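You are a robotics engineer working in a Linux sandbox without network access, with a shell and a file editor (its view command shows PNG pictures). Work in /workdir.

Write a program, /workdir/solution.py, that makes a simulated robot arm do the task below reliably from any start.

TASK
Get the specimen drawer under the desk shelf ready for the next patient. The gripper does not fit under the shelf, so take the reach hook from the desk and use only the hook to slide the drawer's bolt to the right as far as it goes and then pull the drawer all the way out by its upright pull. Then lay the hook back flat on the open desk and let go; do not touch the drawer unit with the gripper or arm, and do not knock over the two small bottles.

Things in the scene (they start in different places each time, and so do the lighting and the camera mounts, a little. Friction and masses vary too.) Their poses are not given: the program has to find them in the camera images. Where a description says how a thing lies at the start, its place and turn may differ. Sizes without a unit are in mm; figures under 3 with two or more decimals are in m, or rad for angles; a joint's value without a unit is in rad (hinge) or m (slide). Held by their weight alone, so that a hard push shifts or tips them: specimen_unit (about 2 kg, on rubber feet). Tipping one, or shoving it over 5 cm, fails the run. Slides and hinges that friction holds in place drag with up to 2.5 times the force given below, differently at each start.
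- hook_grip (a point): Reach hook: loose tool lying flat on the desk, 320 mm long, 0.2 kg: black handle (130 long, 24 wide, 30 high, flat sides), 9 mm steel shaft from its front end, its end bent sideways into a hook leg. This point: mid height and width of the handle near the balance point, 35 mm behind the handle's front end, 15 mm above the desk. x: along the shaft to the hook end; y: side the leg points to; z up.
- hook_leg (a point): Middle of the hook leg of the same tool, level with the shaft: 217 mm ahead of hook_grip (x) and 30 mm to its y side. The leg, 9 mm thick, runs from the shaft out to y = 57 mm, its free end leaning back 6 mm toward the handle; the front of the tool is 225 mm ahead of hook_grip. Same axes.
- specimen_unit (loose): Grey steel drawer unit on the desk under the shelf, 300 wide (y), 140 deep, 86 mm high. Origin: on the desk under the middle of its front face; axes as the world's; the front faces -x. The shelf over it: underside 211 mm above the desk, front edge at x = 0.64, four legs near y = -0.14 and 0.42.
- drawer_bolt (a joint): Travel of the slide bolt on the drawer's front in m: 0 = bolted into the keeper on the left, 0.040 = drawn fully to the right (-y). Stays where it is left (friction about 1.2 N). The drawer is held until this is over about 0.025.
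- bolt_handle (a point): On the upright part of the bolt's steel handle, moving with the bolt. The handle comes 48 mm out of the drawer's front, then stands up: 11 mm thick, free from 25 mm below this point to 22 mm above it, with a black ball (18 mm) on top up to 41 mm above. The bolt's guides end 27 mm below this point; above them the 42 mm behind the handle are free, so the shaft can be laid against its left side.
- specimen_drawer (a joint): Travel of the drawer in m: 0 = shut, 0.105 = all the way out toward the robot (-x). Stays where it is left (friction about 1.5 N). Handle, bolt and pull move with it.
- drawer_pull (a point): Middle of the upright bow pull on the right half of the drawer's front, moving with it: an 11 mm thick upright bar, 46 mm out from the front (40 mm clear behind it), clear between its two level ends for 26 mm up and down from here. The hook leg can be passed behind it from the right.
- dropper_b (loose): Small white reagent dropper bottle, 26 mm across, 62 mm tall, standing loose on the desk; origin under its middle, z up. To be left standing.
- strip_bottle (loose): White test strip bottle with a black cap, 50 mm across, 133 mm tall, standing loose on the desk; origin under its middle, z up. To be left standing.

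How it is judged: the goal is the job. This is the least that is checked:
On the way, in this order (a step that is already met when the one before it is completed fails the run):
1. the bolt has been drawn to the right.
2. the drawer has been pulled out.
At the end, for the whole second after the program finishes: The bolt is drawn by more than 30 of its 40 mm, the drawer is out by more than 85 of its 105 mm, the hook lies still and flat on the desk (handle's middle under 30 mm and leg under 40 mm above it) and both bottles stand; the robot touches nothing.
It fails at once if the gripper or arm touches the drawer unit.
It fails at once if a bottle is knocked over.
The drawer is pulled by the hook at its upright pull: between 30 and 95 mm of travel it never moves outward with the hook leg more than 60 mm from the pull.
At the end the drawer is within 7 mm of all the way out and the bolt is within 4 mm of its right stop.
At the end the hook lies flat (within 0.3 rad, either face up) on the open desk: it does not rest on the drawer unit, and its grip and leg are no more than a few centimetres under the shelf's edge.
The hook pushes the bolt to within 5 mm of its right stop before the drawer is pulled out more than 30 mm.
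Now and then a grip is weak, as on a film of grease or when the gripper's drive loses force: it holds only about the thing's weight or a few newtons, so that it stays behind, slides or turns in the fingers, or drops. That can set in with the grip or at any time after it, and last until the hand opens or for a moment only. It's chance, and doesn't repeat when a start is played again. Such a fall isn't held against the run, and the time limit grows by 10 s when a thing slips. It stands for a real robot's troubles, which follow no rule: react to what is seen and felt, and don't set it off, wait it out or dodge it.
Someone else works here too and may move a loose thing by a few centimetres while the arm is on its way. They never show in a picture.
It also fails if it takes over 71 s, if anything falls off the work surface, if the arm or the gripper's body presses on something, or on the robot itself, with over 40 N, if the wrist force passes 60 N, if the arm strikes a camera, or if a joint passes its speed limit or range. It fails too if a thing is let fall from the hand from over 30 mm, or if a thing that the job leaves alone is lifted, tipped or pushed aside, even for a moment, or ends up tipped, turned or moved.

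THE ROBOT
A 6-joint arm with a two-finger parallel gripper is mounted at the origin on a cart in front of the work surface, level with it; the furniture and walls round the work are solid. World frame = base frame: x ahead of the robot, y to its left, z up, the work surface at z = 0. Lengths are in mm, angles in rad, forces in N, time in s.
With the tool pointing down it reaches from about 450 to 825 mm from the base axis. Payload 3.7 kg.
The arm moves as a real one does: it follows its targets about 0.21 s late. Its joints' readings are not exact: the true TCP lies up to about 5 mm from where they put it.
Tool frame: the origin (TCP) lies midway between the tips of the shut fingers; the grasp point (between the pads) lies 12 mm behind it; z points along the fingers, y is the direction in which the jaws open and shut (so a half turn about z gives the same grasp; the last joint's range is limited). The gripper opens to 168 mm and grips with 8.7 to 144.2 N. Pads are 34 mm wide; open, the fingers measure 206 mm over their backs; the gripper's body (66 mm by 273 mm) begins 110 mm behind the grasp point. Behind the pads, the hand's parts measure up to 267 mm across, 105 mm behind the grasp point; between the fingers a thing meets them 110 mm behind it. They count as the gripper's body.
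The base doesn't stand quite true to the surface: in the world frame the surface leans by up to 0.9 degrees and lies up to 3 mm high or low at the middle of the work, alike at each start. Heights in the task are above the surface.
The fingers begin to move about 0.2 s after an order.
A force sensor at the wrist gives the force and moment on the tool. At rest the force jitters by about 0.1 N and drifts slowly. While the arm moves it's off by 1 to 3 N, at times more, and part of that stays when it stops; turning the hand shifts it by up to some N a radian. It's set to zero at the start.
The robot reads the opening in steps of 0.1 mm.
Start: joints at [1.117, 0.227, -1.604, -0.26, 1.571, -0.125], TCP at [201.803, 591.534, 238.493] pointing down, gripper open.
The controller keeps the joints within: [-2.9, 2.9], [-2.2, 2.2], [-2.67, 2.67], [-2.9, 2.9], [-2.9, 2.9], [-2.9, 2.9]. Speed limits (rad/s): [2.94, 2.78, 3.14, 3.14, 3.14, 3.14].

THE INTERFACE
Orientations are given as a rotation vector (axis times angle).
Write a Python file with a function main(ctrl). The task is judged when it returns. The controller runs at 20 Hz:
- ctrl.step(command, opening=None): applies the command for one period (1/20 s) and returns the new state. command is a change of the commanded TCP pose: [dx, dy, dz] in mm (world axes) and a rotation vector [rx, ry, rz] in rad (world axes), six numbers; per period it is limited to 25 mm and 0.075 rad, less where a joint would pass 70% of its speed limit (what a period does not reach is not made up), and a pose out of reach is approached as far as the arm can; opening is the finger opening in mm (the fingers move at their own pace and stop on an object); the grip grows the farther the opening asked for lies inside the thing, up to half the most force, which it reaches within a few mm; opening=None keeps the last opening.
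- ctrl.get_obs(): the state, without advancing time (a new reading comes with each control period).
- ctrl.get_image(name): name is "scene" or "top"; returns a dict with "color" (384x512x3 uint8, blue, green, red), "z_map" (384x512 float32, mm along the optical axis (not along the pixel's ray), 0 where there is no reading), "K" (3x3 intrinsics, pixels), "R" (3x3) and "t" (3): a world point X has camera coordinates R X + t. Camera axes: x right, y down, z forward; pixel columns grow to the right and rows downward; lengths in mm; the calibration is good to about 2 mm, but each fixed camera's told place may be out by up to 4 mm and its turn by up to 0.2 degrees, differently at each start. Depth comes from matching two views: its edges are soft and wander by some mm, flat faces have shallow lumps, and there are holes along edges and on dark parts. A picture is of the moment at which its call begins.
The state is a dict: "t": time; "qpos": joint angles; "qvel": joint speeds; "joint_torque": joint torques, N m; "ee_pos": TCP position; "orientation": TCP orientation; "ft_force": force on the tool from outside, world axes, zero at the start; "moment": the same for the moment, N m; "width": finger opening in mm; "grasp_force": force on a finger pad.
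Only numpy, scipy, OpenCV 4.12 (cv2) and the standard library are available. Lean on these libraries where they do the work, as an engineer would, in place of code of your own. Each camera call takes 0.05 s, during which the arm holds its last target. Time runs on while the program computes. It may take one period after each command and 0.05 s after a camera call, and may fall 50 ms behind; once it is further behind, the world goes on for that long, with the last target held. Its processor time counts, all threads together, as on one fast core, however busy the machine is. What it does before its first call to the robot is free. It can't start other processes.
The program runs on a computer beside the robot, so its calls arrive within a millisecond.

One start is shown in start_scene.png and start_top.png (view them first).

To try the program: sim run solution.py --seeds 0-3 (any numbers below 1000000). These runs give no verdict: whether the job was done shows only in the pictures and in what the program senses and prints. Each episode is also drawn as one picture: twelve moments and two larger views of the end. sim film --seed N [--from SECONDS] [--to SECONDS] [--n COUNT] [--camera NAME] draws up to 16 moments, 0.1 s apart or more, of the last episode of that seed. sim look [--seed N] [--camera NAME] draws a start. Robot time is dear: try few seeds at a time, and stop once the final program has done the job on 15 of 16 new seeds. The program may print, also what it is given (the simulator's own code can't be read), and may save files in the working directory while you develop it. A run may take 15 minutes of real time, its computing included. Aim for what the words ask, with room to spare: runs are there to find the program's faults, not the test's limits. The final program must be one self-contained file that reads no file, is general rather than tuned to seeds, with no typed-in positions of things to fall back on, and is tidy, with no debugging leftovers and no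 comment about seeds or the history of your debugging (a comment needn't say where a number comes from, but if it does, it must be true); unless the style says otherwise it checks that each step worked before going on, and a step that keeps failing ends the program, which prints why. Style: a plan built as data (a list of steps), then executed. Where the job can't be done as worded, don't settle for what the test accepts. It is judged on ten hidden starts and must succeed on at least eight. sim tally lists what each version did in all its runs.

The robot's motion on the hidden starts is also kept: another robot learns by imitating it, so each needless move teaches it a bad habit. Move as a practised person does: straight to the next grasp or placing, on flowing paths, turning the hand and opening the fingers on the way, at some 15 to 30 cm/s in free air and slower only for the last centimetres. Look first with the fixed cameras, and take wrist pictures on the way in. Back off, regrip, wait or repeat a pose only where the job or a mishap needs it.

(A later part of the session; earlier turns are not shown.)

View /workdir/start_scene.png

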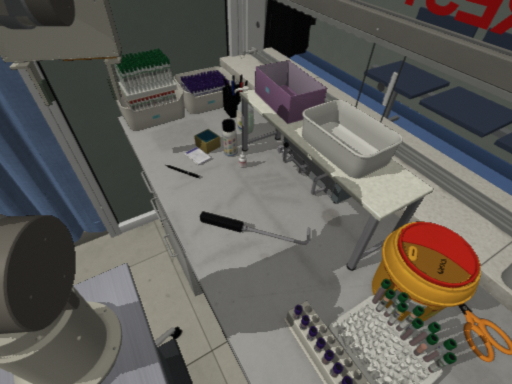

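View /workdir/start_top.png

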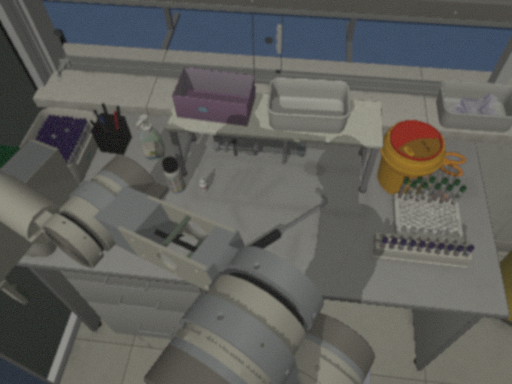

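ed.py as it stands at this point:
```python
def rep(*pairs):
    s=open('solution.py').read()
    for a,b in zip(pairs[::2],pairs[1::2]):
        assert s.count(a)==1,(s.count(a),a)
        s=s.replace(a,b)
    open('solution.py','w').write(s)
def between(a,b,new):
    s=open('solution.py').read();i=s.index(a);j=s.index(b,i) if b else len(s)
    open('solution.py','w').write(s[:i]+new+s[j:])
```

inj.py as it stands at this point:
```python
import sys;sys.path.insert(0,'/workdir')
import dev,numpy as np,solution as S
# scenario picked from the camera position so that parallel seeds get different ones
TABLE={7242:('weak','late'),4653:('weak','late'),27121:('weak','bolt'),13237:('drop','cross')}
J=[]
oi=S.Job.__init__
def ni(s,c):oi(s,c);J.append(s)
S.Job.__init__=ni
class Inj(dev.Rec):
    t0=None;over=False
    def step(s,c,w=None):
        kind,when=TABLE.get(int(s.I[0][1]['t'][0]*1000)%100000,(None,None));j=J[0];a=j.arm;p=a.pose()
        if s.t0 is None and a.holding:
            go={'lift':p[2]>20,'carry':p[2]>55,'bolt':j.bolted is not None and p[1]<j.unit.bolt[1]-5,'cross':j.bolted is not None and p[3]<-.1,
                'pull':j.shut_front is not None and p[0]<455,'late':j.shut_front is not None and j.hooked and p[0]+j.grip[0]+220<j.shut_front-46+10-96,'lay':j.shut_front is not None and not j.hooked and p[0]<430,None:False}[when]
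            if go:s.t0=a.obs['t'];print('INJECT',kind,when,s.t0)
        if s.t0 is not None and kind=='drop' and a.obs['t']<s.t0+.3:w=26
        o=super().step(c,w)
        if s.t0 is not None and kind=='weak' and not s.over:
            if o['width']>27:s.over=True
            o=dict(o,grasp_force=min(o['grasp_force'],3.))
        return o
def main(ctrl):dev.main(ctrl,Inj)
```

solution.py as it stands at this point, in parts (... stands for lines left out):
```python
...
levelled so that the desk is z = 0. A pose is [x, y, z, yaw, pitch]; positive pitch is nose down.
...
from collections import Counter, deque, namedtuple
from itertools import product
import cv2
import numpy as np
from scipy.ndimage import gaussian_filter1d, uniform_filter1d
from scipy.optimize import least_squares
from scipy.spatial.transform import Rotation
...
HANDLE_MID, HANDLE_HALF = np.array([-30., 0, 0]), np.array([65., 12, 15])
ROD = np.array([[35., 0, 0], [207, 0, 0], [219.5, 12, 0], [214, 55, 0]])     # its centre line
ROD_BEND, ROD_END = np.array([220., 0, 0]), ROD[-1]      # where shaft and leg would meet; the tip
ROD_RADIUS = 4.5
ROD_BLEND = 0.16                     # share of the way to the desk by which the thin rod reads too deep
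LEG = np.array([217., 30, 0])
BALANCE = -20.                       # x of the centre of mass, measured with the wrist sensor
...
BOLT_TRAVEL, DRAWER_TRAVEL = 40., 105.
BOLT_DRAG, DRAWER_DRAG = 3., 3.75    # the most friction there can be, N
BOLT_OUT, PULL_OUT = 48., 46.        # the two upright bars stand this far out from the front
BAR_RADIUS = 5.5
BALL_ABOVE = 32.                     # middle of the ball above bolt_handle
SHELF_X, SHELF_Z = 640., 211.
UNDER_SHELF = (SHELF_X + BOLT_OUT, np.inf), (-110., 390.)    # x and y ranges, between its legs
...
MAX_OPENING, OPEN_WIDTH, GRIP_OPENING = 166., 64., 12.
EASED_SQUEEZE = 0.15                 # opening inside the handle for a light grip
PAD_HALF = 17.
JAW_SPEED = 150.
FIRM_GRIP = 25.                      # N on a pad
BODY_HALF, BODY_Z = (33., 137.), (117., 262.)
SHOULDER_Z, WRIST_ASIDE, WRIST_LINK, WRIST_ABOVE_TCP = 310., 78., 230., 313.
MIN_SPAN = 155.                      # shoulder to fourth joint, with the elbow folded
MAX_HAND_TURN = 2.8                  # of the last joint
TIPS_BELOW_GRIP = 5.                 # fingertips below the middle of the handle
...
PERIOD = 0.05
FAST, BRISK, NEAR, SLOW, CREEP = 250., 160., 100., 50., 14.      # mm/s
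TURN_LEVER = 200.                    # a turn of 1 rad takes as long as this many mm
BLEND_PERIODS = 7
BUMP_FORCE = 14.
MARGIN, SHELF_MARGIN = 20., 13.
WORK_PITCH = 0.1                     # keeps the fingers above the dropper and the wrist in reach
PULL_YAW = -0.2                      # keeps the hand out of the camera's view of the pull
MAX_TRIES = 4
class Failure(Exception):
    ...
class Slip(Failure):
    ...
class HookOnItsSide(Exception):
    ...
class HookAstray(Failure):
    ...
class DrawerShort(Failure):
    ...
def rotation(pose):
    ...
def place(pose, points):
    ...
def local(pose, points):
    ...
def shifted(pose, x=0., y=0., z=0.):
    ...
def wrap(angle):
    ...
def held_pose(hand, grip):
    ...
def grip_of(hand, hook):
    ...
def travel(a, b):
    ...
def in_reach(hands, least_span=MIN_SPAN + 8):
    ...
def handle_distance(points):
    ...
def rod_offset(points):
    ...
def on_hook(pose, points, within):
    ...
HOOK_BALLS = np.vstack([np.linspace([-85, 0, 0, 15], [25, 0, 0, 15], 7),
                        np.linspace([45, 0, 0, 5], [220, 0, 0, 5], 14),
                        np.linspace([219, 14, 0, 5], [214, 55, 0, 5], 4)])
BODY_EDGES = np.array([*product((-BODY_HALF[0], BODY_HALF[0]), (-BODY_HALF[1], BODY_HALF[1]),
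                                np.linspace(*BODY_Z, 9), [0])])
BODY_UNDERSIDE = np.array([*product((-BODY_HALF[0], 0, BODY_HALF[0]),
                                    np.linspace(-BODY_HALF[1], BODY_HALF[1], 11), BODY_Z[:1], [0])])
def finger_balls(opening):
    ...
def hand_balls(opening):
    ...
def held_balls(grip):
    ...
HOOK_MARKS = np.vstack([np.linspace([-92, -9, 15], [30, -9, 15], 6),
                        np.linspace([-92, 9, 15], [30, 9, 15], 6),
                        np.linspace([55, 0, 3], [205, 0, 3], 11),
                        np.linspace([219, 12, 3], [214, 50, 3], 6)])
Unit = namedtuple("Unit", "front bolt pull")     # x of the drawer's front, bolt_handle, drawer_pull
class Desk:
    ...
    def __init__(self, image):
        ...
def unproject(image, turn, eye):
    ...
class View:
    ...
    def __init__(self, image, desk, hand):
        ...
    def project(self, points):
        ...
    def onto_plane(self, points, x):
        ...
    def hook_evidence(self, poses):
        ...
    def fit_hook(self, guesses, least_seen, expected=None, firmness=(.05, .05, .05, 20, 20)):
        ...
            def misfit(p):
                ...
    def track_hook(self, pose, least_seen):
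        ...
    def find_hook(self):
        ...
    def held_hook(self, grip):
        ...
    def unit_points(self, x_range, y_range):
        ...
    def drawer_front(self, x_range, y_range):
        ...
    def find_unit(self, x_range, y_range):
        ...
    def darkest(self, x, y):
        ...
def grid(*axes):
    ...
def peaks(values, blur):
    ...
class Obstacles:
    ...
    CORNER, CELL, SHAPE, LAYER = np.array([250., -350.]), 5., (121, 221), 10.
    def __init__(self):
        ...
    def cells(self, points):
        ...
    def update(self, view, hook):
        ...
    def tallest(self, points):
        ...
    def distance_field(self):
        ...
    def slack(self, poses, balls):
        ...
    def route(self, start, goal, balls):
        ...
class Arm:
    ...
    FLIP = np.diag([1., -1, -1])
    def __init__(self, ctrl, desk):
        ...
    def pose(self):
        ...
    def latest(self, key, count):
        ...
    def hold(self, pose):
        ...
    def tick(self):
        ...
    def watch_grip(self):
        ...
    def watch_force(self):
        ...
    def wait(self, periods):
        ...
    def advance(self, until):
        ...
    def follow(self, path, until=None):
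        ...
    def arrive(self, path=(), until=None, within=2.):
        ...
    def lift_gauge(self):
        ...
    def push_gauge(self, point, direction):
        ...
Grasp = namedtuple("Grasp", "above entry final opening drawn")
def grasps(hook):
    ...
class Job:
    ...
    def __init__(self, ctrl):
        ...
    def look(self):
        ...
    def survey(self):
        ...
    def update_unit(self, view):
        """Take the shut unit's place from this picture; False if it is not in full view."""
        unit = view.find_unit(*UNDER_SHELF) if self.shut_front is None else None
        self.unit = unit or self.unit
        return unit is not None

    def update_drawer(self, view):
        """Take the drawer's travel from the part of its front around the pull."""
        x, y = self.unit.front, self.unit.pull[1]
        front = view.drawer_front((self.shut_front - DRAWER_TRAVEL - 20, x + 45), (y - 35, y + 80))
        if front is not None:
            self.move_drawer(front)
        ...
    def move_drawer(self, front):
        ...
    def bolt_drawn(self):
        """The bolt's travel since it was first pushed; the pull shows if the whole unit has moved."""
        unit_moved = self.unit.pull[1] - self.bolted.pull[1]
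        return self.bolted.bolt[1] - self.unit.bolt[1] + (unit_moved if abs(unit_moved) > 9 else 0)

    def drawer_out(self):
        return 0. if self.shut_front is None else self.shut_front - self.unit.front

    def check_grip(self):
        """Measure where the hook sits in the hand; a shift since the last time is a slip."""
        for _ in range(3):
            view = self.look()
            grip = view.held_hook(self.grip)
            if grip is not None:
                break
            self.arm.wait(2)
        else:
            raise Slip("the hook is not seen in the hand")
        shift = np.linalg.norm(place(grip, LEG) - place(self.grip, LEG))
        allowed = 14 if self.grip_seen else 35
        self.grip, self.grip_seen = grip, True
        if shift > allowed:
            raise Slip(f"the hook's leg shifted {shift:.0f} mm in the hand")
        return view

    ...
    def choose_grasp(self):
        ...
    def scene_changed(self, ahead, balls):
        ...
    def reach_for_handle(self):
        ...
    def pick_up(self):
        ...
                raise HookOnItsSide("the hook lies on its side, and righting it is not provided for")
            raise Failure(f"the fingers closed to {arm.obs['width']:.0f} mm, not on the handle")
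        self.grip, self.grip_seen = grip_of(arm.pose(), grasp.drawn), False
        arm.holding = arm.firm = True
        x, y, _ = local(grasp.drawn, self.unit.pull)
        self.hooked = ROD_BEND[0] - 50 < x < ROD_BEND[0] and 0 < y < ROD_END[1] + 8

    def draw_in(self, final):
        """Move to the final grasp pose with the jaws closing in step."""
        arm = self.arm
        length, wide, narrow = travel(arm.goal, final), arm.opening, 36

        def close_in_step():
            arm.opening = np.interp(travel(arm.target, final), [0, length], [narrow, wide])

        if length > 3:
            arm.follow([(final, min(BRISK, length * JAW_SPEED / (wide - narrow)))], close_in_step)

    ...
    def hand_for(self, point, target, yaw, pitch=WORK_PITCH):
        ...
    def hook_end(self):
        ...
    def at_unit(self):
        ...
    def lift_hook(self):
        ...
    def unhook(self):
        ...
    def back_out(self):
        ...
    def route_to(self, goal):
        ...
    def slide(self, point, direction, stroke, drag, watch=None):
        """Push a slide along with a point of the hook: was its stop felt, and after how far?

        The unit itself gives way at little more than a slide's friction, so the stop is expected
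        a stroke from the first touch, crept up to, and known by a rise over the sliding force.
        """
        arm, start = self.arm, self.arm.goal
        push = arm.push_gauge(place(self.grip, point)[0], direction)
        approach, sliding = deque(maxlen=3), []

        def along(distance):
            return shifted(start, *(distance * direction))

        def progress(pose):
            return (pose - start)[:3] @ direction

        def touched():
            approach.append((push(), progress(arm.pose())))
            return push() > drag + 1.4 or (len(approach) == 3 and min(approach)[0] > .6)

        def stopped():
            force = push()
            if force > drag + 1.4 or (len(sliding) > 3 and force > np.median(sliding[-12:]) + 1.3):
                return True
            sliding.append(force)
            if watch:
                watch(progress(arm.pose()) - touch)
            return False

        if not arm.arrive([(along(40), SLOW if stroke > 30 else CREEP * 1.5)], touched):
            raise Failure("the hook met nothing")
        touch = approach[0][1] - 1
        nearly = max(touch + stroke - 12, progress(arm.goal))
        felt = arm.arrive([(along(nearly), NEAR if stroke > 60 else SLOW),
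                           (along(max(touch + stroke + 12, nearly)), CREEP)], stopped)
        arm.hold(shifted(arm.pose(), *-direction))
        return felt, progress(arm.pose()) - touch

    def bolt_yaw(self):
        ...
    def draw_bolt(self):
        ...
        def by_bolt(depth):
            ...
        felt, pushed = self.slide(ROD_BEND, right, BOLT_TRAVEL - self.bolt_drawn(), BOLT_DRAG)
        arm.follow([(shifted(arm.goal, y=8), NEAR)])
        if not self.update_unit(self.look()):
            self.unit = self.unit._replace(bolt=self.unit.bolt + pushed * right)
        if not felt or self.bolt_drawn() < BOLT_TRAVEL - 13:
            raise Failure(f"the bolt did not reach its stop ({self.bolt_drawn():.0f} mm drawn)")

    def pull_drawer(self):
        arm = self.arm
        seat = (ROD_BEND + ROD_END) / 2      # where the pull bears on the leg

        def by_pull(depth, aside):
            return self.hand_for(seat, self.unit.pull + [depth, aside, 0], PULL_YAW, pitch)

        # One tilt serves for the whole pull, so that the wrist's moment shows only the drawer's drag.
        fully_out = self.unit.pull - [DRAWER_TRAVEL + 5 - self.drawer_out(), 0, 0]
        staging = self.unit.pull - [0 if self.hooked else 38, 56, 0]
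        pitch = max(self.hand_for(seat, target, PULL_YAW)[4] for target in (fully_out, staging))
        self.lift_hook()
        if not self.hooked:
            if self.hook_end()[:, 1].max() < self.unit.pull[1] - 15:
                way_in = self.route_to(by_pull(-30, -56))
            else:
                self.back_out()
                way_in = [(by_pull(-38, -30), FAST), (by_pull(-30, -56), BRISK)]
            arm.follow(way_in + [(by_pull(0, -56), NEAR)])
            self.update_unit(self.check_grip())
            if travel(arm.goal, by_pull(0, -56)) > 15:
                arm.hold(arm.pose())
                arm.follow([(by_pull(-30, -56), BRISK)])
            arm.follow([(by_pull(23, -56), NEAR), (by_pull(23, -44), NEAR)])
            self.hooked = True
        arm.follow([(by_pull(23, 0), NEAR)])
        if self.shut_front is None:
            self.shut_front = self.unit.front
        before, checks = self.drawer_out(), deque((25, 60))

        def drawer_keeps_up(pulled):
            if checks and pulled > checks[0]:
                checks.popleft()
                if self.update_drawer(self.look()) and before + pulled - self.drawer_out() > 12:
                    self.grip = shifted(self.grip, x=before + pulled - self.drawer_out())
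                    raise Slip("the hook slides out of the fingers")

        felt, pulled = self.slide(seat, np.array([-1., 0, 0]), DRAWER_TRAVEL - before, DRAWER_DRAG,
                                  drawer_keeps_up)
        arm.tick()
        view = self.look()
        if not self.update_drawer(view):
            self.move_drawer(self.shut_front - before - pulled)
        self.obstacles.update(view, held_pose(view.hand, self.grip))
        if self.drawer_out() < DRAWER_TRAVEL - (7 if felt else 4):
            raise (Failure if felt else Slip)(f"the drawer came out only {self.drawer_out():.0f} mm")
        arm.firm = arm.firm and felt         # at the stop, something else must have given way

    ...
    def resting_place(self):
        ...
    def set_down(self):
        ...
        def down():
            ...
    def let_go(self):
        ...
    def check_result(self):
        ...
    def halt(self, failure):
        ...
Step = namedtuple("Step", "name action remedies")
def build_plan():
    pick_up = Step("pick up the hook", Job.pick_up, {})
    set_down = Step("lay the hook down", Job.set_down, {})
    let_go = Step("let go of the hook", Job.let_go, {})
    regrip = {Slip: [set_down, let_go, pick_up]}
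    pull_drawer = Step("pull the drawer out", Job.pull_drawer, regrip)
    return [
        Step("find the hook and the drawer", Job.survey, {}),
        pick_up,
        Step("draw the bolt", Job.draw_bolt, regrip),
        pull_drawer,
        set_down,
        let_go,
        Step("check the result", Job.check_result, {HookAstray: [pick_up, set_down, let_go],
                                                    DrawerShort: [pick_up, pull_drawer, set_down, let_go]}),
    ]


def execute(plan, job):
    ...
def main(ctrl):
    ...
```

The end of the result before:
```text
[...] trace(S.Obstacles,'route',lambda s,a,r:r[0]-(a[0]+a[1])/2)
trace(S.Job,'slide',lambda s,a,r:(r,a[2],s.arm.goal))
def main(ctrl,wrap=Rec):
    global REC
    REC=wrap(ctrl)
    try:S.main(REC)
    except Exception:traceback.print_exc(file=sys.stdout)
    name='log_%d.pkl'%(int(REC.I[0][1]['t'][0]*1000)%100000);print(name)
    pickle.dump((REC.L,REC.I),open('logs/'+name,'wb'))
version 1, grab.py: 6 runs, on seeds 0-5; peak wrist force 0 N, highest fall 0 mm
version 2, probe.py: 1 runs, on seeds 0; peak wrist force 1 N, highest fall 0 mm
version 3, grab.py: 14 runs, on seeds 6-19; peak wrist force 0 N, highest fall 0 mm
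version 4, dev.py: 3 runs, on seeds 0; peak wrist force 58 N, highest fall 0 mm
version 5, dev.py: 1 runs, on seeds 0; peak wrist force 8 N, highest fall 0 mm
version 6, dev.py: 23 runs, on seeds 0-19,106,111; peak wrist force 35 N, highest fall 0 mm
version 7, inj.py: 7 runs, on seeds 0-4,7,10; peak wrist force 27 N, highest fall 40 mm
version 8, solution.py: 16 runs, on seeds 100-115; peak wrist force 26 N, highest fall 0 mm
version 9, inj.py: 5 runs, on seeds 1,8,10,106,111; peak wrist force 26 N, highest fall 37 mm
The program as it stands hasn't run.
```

```bash
cd /workdir && cp solution.py prev_solution.bak && python3 - <<'E'
from ed import *
rep("""        nearly = max(touch + stroke - 12, progress(arm.goal))
        felt = arm.arrive([(along(nearly), NEAR if stroke > 60 else SLOW),
                           (along(max(touch + stroke + 12, nearly)), CREEP)], stopped)
""","""        nearly = max(touch + stroke - 12, progress(arm.goal))
        farthest = max(touch + stroke + min(12, 4 + stroke / 4), nearly)
        felt = arm.arrive([(along(nearly), NEAR if stroke > 60 else SLOW), (along(farthest), CREEP)], stopped)
""",
"""    def check_grip(self):
""","""    def drawer_at_stop(self):
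        return self.drawer_out() > DRAWER_TRAVEL - 3

    def check_grip(self):
""",
"""    def draw_in(self, final):
""","""    def pick_up_again(self):
        if not self.drawer_at_stop():
            self.pick_up()

    def draw_in(self, final):
""",
"""    def pull_drawer(self):
        arm = self.arm
""","""    def pull_drawer(self):
        if self.drawer_at_stop():
            return
        arm = self.arm
""",
"""    regrip = {Slip: [set_down, let_go, pick_up]}
""","""    regrip = {Slip: [set_down, let_go, Step("take the hook up again", Job.pick_up_again, {})]}
""")
E
awk 'length>112' solution.py; sim run inj.py --seeds 106,111 2>&1 | cut -c1-200 | grep -v -e route -e choose_grasp
```

```text
seed 106: ran (27.04 s, 0.14 s of it while the program computed)
  peaks (forces smoothed over 0.04 s; joint_speed as a share of its limit): {'wrist_N': 22.63, 'joint_speed': 0.42}
  printed:
      0.00 find_hook [453.81   2.04  15.13   1.61   0.  ] 47ms
      0.00 find_unit (769.7, array([721.71, 254.62,  69.72]), array([723.71,  91.89,  50.3 ])) 8ms
      1.49 track_hook [453.73   2.72  14.87   1.61  -0.  ] 29ms
      2.94 track_hook [452.41   4.94  14.88   1.6   -0.01] 32ms
      3.29 track_hook [453.56   2.05  14.5    1.62  -0.  ] 21ms
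      5.14 find_unit None 4ms
      7.04 held_hook [18.48  2.11  5.09  0.    0.  ] 21ms
      7.04 find_unit (768.5, array([720.55, 253.68,  70.17]), array([722.55,  91.22,  54.35])) 4ms
      9.39 slide ((True, np.float64(40.549470695874106)), np.float64(40.0), array([507.93, 219.74,  89.98,   0.  ,   0.1 ])) 96ms
      9.44 find_unit (769.3, array([721.29, 215.76,  70.74]), array([723.29,  93.08,  52.69])) 4ms
      10.89 held_hook [15.08  1.28  3.82  0.   -0.02] 16ms
      10.89 find_unit (768.5, array([720.5 , 214.69,  70.64]), array([722.5 ,  90.68,  45.14])) 4ms
      12.84 update_drawer (True, np.float32(25.296875)) 0ms
      13.29 update_drawer (True, np.float32(61.04657)) 4ms
    INJECT weak late 13.9917
    Trying again to pull the drawer out: the grip gave way.
      14.89 held_hook [15.76  3.03  4.11  0.   -0.01] 16ms
      14.89 resting_place [385.52 115.47  10.98  -0.44   0.01] 8ms
      17.49 track_hook [402.46 110.86  13.44  -0.42  -0.01] 31ms
      17.49 update_drawer (True, np.float32(100.92493)) 4ms
      17.79 track_hook [402.37 112.25  13.52  -0.43  -0.01] 28ms
      19.84 held_hook [18.21  2.39  5.56  0.   -0.  ] 16ms
      22.34 slide ((False, np.float64(9.379391546521958)), np.float32(4.0750732), array([384.87, 108.26,  63.04,  -0.2 ,   0.1 ])) 90ms
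      22.39 update_drawer (True, np.float32(109.62451)) 0ms
      23.09 held_hook [18.23  3.64  4.46  0.   -0.01] 15ms
      23.09 resting_place [390.87  94.86  10.64  -0.56   0.01] 20ms
      25.64 track_hook [408.27  87.36  14.98  -0.54   0.  ] 31ms
      25.64 update_drawer (True, np.float32(107.900085)) 0ms
    Done: bolt pushed 39 mm to its stop, drawer out 108 mm.
    log_7242.pkl
seed 111: ran (25.47 s, 0.07 s of it while the program computed)
  peaks (forces smoothed over 0.04 s; joint_speed as a share of its limit): {'wrist_N': 19.37, 'joint_speed': 0.4}
  printed:
      0.00 find_hook [535.41  87.62  14.88   1.26   0.  ] 44ms
      0.00 find_unit (761.3, array([713.32, 202.18,  68.95]), array([715.32,  45.27,  46.16])) 4ms
      1.32 track_hook [537.9   88.47  14.13   1.28  -0.  ] 24ms
      2.62 track_hook [534.72  86.98  14.4    1.24   0.  ] 28ms
      2.98 track_hook [535.35  86.23  14.98   1.28  -0.01] 16ms
      5.53 find_unit (760.7, array([712.71, 148.63,  81.52]), array([714.71,  43.46,  51.5 ])) 5ms
      6.58 held_hook [18.92 -0.72  5.45  0.   -0.01] 12ms
      6.58 find_unit (761.7, array([713.65, 202.2 ,  68.91]), array([715.65,  43.99,  50.43])) 8ms
    INJECT weak bolt 8.525
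    Trying again to draw the bolt: the grip gave way.
      8.78 held_hook [10.58  0.13  4.02  0.   -0.02] 16ms
      9.12 resting_place [391.48 178.62  11.16   0.24   0.02] 10ms
      11.68 track_hook [410.52 183.39  13.72   0.24   0.01] 32ms
      11.68 find_unit (761.1, array([713.11, 172.79,  67.22]), array([715.11,  45.7 ,  47.63])) 4ms
      11.97 track_hook [406.24 182.68  13.88   0.25   0.  ] 28ms
      13.57 find_unit (761.3, array([713.31, 173.35,  67.22]), array([715.31,  43.81,  49.45])) 8ms
      14.28 held_hook [17.79 -1.03  3.44  0.   -0.01] 16ms
      14.28 find_unit (760.7, array([712.69, 171.82,  69.9 ]), array([714.69,  45.99,  46.91])) 4ms
      16.07 slide ((True, np.float64(8.698283875861591)), np.float64(9.613651323568405), array([500.55, 172.52,  87.93,   0.  ,   0.1 ])) 76ms
      16.12 find_unit (760.7, array([712.74, 165.66,  69.7 ]), array([714.74,  44.97,  50.15])) 8ms
      17.57 held_hook [14.71 -0.57  4.74  0.   -0.02] 12ms
      17.57 find_unit (760.7, array([712.69, 165.57,  68.77]), array([714.69,  46.52,  52.06])) 8ms
      19.52 update_drawer (True, np.float32(26.908325)) 1ms
      19.98 update_drawer (True, np.float32(63.497986)) 0ms
      21.18 slide ((True, np.float64(104.94459007848371)), np.float32(105.0), array([385.43,  66.25,  67.05,  -0.2 ,   0.1 ])) 172ms
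      21.23 update_drawer (True, np.float32(105.53406)) 0ms
      21.62 resting_place [391.43  73.04  10.5   -0.56   0.02] 17ms
      24.12 track_hook [408.51  61.1   12.42  -0.54  -0.01] 34ms
      24.12 update_drawer (True, np.float32(106.219055)) 4ms
    Done: bolt pushed 37 mm to its stop, drawer out 106 mm.
    log_27121.pkl
seed 106 drawn, picture: /workdir/pics/film_78_106.png
seed 111 drawn, picture: /workdir/pics/film_78_111.png
2 run
```

```bash
cd /workdir && python3 - <<'E'
from ed import *
rep('''        unit = view.find_unit(*UNDER_SHELF) if self.shut_front is None else None
        self.unit = unit or self.unit
        return unit is not None
''','''        unit = view.find_unit(*UNDER_SHELF) if self.shut_front is None else None
        if unit is None:
            return False
        # With the hand in the way, something else can pass for the bolt: it must fit what is known.
        drawn = (self.unit.bolt - self.unit.pull - unit.bolt + unit.pull)[1]
        if abs(unit.bolt[2] - self.unit.bolt[2]) > 8 or not -10 < drawn < (BOLT_TRAVEL if self.bolted else 0) + 10:
            return False
        self.unit = unit
        return True
''')
rep('''        if abs(unit.bolt[2] - self.unit.bolt[2]) > 8 or not -10 < drawn < (BOLT_TRAVEL if self.bolted else 0) + 10:
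''','''        most = BOLT_TRAVEL if self.bolted else 0
        if abs(unit.bolt[2] - self.unit.bolt[2]) > 8 or not -10 < drawn < most + 10:
''')
E
awk 'length>112' solution.py; ls logs | wc -l
cat > chk.py <<'E'
import pickle,glob,numpy as np,solution as S
from scipy.spatial.transform import Rotation
np.set_printoptions(precision=0,suppress=True)
for f in sorted(glob.glob('logs/log_*.pkl')):
    L,I=pickle.load(open(f,'rb'))
    d=S.Desk(I[0][1]);out=[]
    class C:
        def get_obs(s):return s.o
    for o,im in I:
        c=C();c.o=o;a=S.Arm(c,d);u=S.View(im,d,a.pose()).find_unit(*S.UNDER_SHELF)
        if u is not None and o['t']<13: out.append('%.0f/%.0f'%(u.bolt[1]-u.pull[1],u.bolt[2]))
    print(f[9:-4],' '.join(out))
E
python3 chk.py
```

```text
5
11379 163/70 163/70 163/70
13237 161/70 161/70 161/70 137/79 161/71 122/70
27121 157/69 158/68 157/68 105/82 158/69 135/70 127/67 127/68
4653 159/71 160/70 161/70 159/71 122/71 123/71 122/69
7242 163/70 162/71 162/70 123/71 124/71 125/70
```

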